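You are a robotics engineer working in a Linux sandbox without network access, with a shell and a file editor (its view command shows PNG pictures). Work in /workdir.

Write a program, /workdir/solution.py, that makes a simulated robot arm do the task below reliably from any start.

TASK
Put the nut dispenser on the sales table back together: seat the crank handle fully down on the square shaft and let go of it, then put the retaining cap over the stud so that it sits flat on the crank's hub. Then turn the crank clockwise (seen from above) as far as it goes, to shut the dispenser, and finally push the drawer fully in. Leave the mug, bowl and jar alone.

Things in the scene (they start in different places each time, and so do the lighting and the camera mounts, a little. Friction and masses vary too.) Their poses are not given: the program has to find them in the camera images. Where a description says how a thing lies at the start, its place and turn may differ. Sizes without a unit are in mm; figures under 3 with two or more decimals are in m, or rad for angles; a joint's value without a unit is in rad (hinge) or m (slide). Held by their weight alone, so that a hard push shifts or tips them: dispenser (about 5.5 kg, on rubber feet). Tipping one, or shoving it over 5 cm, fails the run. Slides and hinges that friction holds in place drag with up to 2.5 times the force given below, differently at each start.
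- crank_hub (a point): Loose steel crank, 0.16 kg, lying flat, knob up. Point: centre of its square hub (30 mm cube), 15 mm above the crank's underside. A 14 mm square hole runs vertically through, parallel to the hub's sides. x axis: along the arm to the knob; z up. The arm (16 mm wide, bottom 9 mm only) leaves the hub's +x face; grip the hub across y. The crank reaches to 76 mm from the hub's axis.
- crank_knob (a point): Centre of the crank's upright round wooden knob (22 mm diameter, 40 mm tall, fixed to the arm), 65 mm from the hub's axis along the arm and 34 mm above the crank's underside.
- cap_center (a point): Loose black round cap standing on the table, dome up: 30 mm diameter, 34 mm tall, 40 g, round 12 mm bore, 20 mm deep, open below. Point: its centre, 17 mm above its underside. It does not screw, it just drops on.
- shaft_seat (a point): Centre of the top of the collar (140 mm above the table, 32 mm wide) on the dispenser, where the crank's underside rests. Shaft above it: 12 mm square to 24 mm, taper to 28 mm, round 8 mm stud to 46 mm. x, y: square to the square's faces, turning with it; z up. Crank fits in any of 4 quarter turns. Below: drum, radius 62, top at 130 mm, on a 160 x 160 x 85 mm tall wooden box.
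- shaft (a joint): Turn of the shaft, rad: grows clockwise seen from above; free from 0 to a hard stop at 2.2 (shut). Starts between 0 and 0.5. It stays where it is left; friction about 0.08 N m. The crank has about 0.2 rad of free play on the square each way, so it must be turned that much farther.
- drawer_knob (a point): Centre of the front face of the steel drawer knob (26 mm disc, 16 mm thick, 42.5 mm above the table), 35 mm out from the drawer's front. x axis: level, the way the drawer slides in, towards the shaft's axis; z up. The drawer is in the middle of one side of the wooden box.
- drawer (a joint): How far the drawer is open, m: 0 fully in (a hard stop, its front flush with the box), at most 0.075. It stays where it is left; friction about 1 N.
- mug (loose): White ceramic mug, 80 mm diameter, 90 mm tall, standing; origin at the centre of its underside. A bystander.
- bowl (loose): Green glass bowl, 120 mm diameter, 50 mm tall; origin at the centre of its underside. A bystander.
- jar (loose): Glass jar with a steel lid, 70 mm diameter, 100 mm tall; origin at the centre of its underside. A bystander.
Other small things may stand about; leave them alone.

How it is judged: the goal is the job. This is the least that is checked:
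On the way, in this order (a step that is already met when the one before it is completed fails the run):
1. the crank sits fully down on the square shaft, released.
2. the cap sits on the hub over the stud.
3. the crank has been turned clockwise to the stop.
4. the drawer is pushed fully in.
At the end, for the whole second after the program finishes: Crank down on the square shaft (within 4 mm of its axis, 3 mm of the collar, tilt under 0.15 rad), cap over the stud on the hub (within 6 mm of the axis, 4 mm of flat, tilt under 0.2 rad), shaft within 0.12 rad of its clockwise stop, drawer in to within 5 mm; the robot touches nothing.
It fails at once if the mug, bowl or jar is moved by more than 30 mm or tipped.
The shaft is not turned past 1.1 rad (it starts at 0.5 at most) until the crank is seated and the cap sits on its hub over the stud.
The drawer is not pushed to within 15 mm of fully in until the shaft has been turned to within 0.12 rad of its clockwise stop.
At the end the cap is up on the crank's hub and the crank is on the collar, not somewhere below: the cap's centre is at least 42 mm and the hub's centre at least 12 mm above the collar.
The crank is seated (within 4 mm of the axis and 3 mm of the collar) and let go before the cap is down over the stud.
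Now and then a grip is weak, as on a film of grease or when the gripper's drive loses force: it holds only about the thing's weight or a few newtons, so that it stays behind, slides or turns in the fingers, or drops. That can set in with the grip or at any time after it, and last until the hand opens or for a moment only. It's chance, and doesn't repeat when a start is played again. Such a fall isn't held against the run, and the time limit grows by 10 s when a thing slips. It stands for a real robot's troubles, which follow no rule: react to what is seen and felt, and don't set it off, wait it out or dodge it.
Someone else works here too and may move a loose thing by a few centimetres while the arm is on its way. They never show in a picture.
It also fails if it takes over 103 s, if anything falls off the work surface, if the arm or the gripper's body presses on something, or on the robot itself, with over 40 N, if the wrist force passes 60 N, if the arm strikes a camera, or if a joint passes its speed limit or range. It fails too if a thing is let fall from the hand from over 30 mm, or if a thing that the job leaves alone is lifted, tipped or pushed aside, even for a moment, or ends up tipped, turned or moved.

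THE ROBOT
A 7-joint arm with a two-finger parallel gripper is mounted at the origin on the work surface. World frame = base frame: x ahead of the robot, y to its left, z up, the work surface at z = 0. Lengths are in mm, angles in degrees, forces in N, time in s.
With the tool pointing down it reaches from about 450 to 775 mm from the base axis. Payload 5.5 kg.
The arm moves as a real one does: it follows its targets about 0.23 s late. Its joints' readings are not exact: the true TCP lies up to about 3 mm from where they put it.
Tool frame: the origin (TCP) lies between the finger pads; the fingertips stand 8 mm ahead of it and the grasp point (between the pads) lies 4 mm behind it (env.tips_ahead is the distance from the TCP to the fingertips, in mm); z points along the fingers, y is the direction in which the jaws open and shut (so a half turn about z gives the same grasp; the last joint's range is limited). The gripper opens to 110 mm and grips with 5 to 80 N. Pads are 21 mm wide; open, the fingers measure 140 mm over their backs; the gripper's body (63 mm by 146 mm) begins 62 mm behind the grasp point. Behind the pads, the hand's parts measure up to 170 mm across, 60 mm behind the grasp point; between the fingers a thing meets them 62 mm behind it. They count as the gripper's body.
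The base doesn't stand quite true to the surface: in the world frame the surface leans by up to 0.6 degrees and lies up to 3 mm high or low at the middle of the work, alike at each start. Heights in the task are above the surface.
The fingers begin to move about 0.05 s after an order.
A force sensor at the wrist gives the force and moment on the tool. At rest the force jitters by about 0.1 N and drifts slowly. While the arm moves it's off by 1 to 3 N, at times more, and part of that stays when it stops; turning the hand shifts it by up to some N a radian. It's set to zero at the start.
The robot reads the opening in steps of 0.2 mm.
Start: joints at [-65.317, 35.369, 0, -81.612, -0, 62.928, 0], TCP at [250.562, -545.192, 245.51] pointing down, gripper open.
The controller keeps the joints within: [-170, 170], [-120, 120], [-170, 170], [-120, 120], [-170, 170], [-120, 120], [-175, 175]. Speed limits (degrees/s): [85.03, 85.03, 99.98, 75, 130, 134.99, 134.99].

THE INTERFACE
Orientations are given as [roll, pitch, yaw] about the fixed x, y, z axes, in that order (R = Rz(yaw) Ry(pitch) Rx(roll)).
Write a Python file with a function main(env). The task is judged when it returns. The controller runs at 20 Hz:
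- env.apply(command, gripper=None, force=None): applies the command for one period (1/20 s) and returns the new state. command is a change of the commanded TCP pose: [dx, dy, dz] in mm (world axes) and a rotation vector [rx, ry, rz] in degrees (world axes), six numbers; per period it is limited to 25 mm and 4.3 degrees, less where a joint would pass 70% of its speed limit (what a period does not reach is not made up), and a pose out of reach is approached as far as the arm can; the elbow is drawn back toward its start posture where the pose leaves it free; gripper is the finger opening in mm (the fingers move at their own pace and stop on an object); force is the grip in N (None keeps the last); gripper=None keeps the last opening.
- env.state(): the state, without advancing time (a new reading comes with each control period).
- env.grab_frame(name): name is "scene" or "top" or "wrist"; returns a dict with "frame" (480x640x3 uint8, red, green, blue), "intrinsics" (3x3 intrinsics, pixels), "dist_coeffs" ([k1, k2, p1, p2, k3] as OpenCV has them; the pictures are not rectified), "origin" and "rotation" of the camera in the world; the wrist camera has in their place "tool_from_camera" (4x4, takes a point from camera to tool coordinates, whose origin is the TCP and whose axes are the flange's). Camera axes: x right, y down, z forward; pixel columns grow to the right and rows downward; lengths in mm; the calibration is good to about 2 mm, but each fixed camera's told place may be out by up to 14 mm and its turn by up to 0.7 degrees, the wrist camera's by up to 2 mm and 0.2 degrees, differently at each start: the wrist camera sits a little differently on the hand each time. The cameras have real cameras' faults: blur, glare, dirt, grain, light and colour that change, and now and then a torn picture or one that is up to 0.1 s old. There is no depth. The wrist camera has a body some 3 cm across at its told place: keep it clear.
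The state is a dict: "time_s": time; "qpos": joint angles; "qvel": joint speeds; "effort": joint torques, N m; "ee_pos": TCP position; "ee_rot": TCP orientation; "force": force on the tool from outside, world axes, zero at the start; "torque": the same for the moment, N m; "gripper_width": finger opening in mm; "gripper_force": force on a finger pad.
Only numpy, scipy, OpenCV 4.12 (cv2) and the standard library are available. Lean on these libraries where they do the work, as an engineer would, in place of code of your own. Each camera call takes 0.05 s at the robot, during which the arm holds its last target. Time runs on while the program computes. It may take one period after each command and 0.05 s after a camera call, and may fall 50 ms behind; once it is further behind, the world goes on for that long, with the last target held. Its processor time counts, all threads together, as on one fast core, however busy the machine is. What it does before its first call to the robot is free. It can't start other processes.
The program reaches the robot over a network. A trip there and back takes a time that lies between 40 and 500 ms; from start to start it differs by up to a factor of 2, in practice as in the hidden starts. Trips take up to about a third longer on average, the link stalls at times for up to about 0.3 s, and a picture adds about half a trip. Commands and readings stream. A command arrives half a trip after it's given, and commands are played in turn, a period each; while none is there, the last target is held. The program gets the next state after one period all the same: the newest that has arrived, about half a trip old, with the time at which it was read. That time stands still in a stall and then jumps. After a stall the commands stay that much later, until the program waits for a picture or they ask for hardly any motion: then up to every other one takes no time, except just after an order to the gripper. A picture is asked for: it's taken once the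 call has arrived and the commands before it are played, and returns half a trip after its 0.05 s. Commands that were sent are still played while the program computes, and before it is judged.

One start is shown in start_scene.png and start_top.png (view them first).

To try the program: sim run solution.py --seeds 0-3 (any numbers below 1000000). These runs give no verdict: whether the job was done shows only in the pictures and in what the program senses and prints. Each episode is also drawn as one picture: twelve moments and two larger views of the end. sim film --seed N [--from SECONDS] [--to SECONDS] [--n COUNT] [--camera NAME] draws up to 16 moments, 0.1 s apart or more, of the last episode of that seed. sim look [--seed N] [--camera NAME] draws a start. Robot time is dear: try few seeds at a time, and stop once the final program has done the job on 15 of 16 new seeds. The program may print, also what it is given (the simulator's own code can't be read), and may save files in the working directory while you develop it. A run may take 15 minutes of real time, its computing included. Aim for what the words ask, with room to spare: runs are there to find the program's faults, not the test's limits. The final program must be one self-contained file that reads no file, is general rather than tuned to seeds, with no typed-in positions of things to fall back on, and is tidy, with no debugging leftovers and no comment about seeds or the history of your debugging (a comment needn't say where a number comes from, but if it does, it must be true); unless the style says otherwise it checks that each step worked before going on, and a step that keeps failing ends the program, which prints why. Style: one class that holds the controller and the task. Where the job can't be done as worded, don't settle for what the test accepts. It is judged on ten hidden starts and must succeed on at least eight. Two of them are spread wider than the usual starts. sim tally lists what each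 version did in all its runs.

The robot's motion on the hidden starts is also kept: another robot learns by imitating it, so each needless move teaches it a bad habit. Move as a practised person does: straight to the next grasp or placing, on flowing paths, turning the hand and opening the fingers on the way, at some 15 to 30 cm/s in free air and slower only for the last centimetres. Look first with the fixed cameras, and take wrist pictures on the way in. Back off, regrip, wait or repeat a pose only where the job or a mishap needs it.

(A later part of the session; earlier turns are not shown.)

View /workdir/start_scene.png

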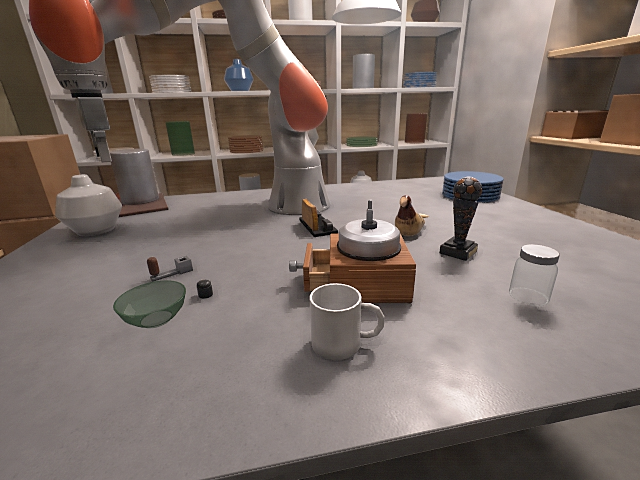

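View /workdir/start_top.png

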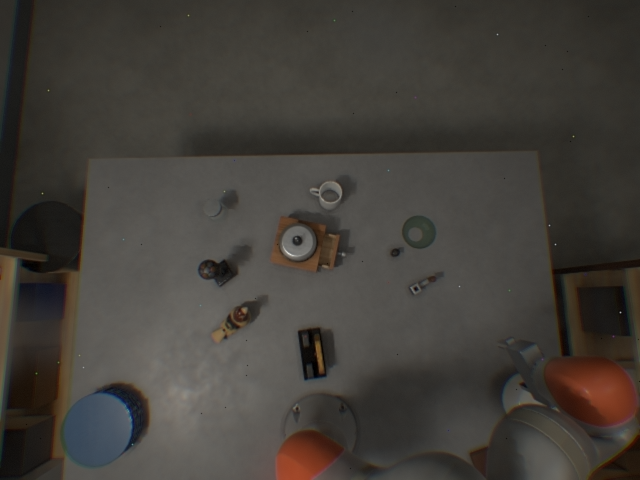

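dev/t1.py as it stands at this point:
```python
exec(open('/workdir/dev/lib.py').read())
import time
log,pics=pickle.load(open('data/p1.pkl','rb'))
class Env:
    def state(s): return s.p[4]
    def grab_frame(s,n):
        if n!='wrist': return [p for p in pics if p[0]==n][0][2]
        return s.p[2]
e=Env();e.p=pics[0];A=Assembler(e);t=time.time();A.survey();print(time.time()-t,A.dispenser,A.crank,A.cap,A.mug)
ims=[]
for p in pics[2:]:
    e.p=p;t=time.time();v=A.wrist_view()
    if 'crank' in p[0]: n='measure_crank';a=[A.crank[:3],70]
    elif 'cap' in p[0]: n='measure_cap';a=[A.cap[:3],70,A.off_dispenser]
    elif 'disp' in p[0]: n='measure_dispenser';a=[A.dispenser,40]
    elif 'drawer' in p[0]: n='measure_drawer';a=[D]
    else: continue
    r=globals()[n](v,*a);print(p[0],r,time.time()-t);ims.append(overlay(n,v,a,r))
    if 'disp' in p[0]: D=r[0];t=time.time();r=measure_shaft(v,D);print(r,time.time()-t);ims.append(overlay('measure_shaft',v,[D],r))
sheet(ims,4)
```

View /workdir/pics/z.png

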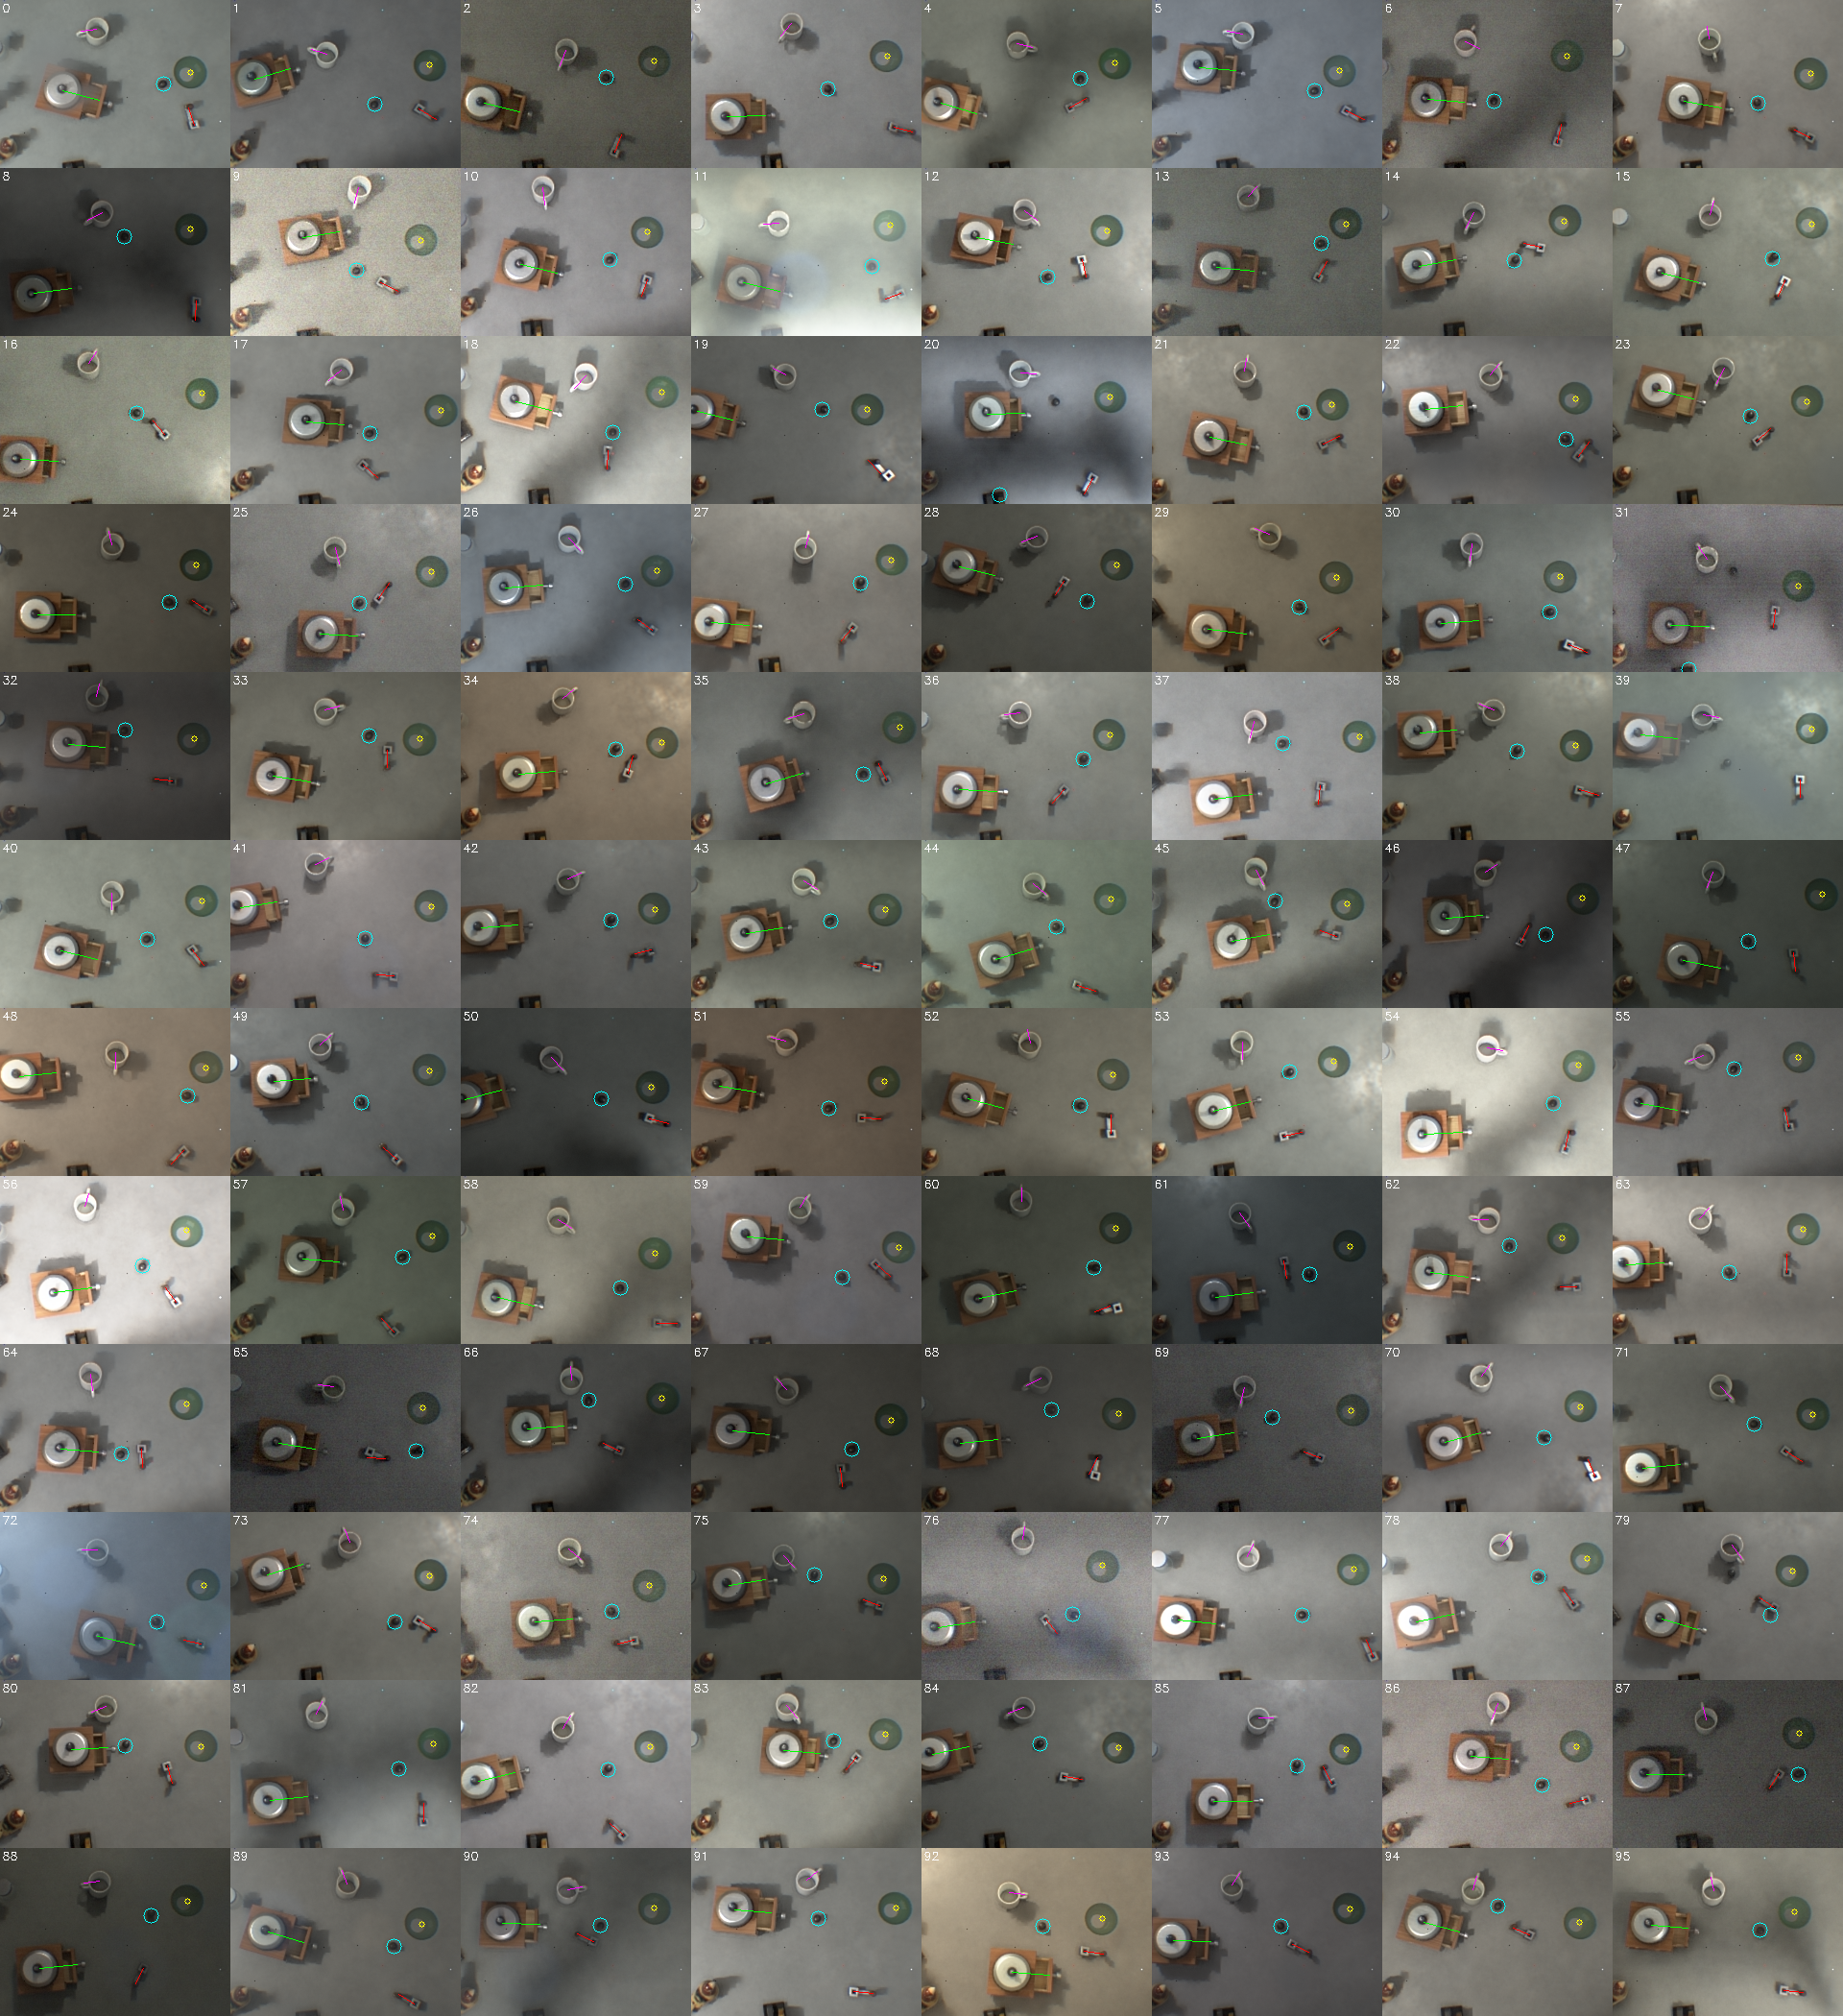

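```bash
cd /workdir; sed -i 's/v=A.wrist_view()/v=A.wrist_view();v.state=A.state/' dev/t1.py; rm pics/z.png; OMP_NUM_THREADS=1 python3 dev/t1.py
```

View /workdir/pics/z.png

```text
0.3865656852722168 [590.17  65.9    0.    74.57   0.  ] [ 467.5 -397.5    0.    18.     0. ] [ 617.5 -295.     0.     0.     0. ] [815. -57.   0.]
crank170 (array([ 464.97, -400.52,    2.98,   10.15,    0.  ]), 0.7065535707912548) 0.14805150032043457
crank80 (array([ 464.29, -401.83,   -1.35,   12.72,    0.  ]), 0.7700673692630942) 0.15049195289611816
cap150 (array([ 612.44, -294.16,    0.  ,    0.  ,    0.  ]), 0.8394876644551229) 0.07590055465698242
cap70 (array([ 611.76, -295.03,    0.  ,    0.  ,    0.  ]), 0.7495094001194004) 0.06104850769042969
disp280 (array([579.41,  65.31,  -6.24,  74.33,   0.  ]), 0.9141396980553456) 0.09008646011352539
(np.float64(18.0), np.float64(0.6920736733117268)) 0.054694175720214844
disp215 (array([579.28,  64.41,  -6.2 ,  73.97,   0.  ]), 0.8654353093598003) 0.09847569465637207
(np.float64(19.5), np.float64(0.6136151392918753)) 0.0501706600189209
disp215b (array([580.73,  68.02,  -6.49,  74.3 ,   0.  ]), 0.8313315620600019) 0.0976719856262207
(np.float64(25.5), np.float64(0.4482141829808065)) 0.04857444763183594
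drawer (np.float64(64.0), np.float64(0.5885225723995496)) 0.033812522888183594
```

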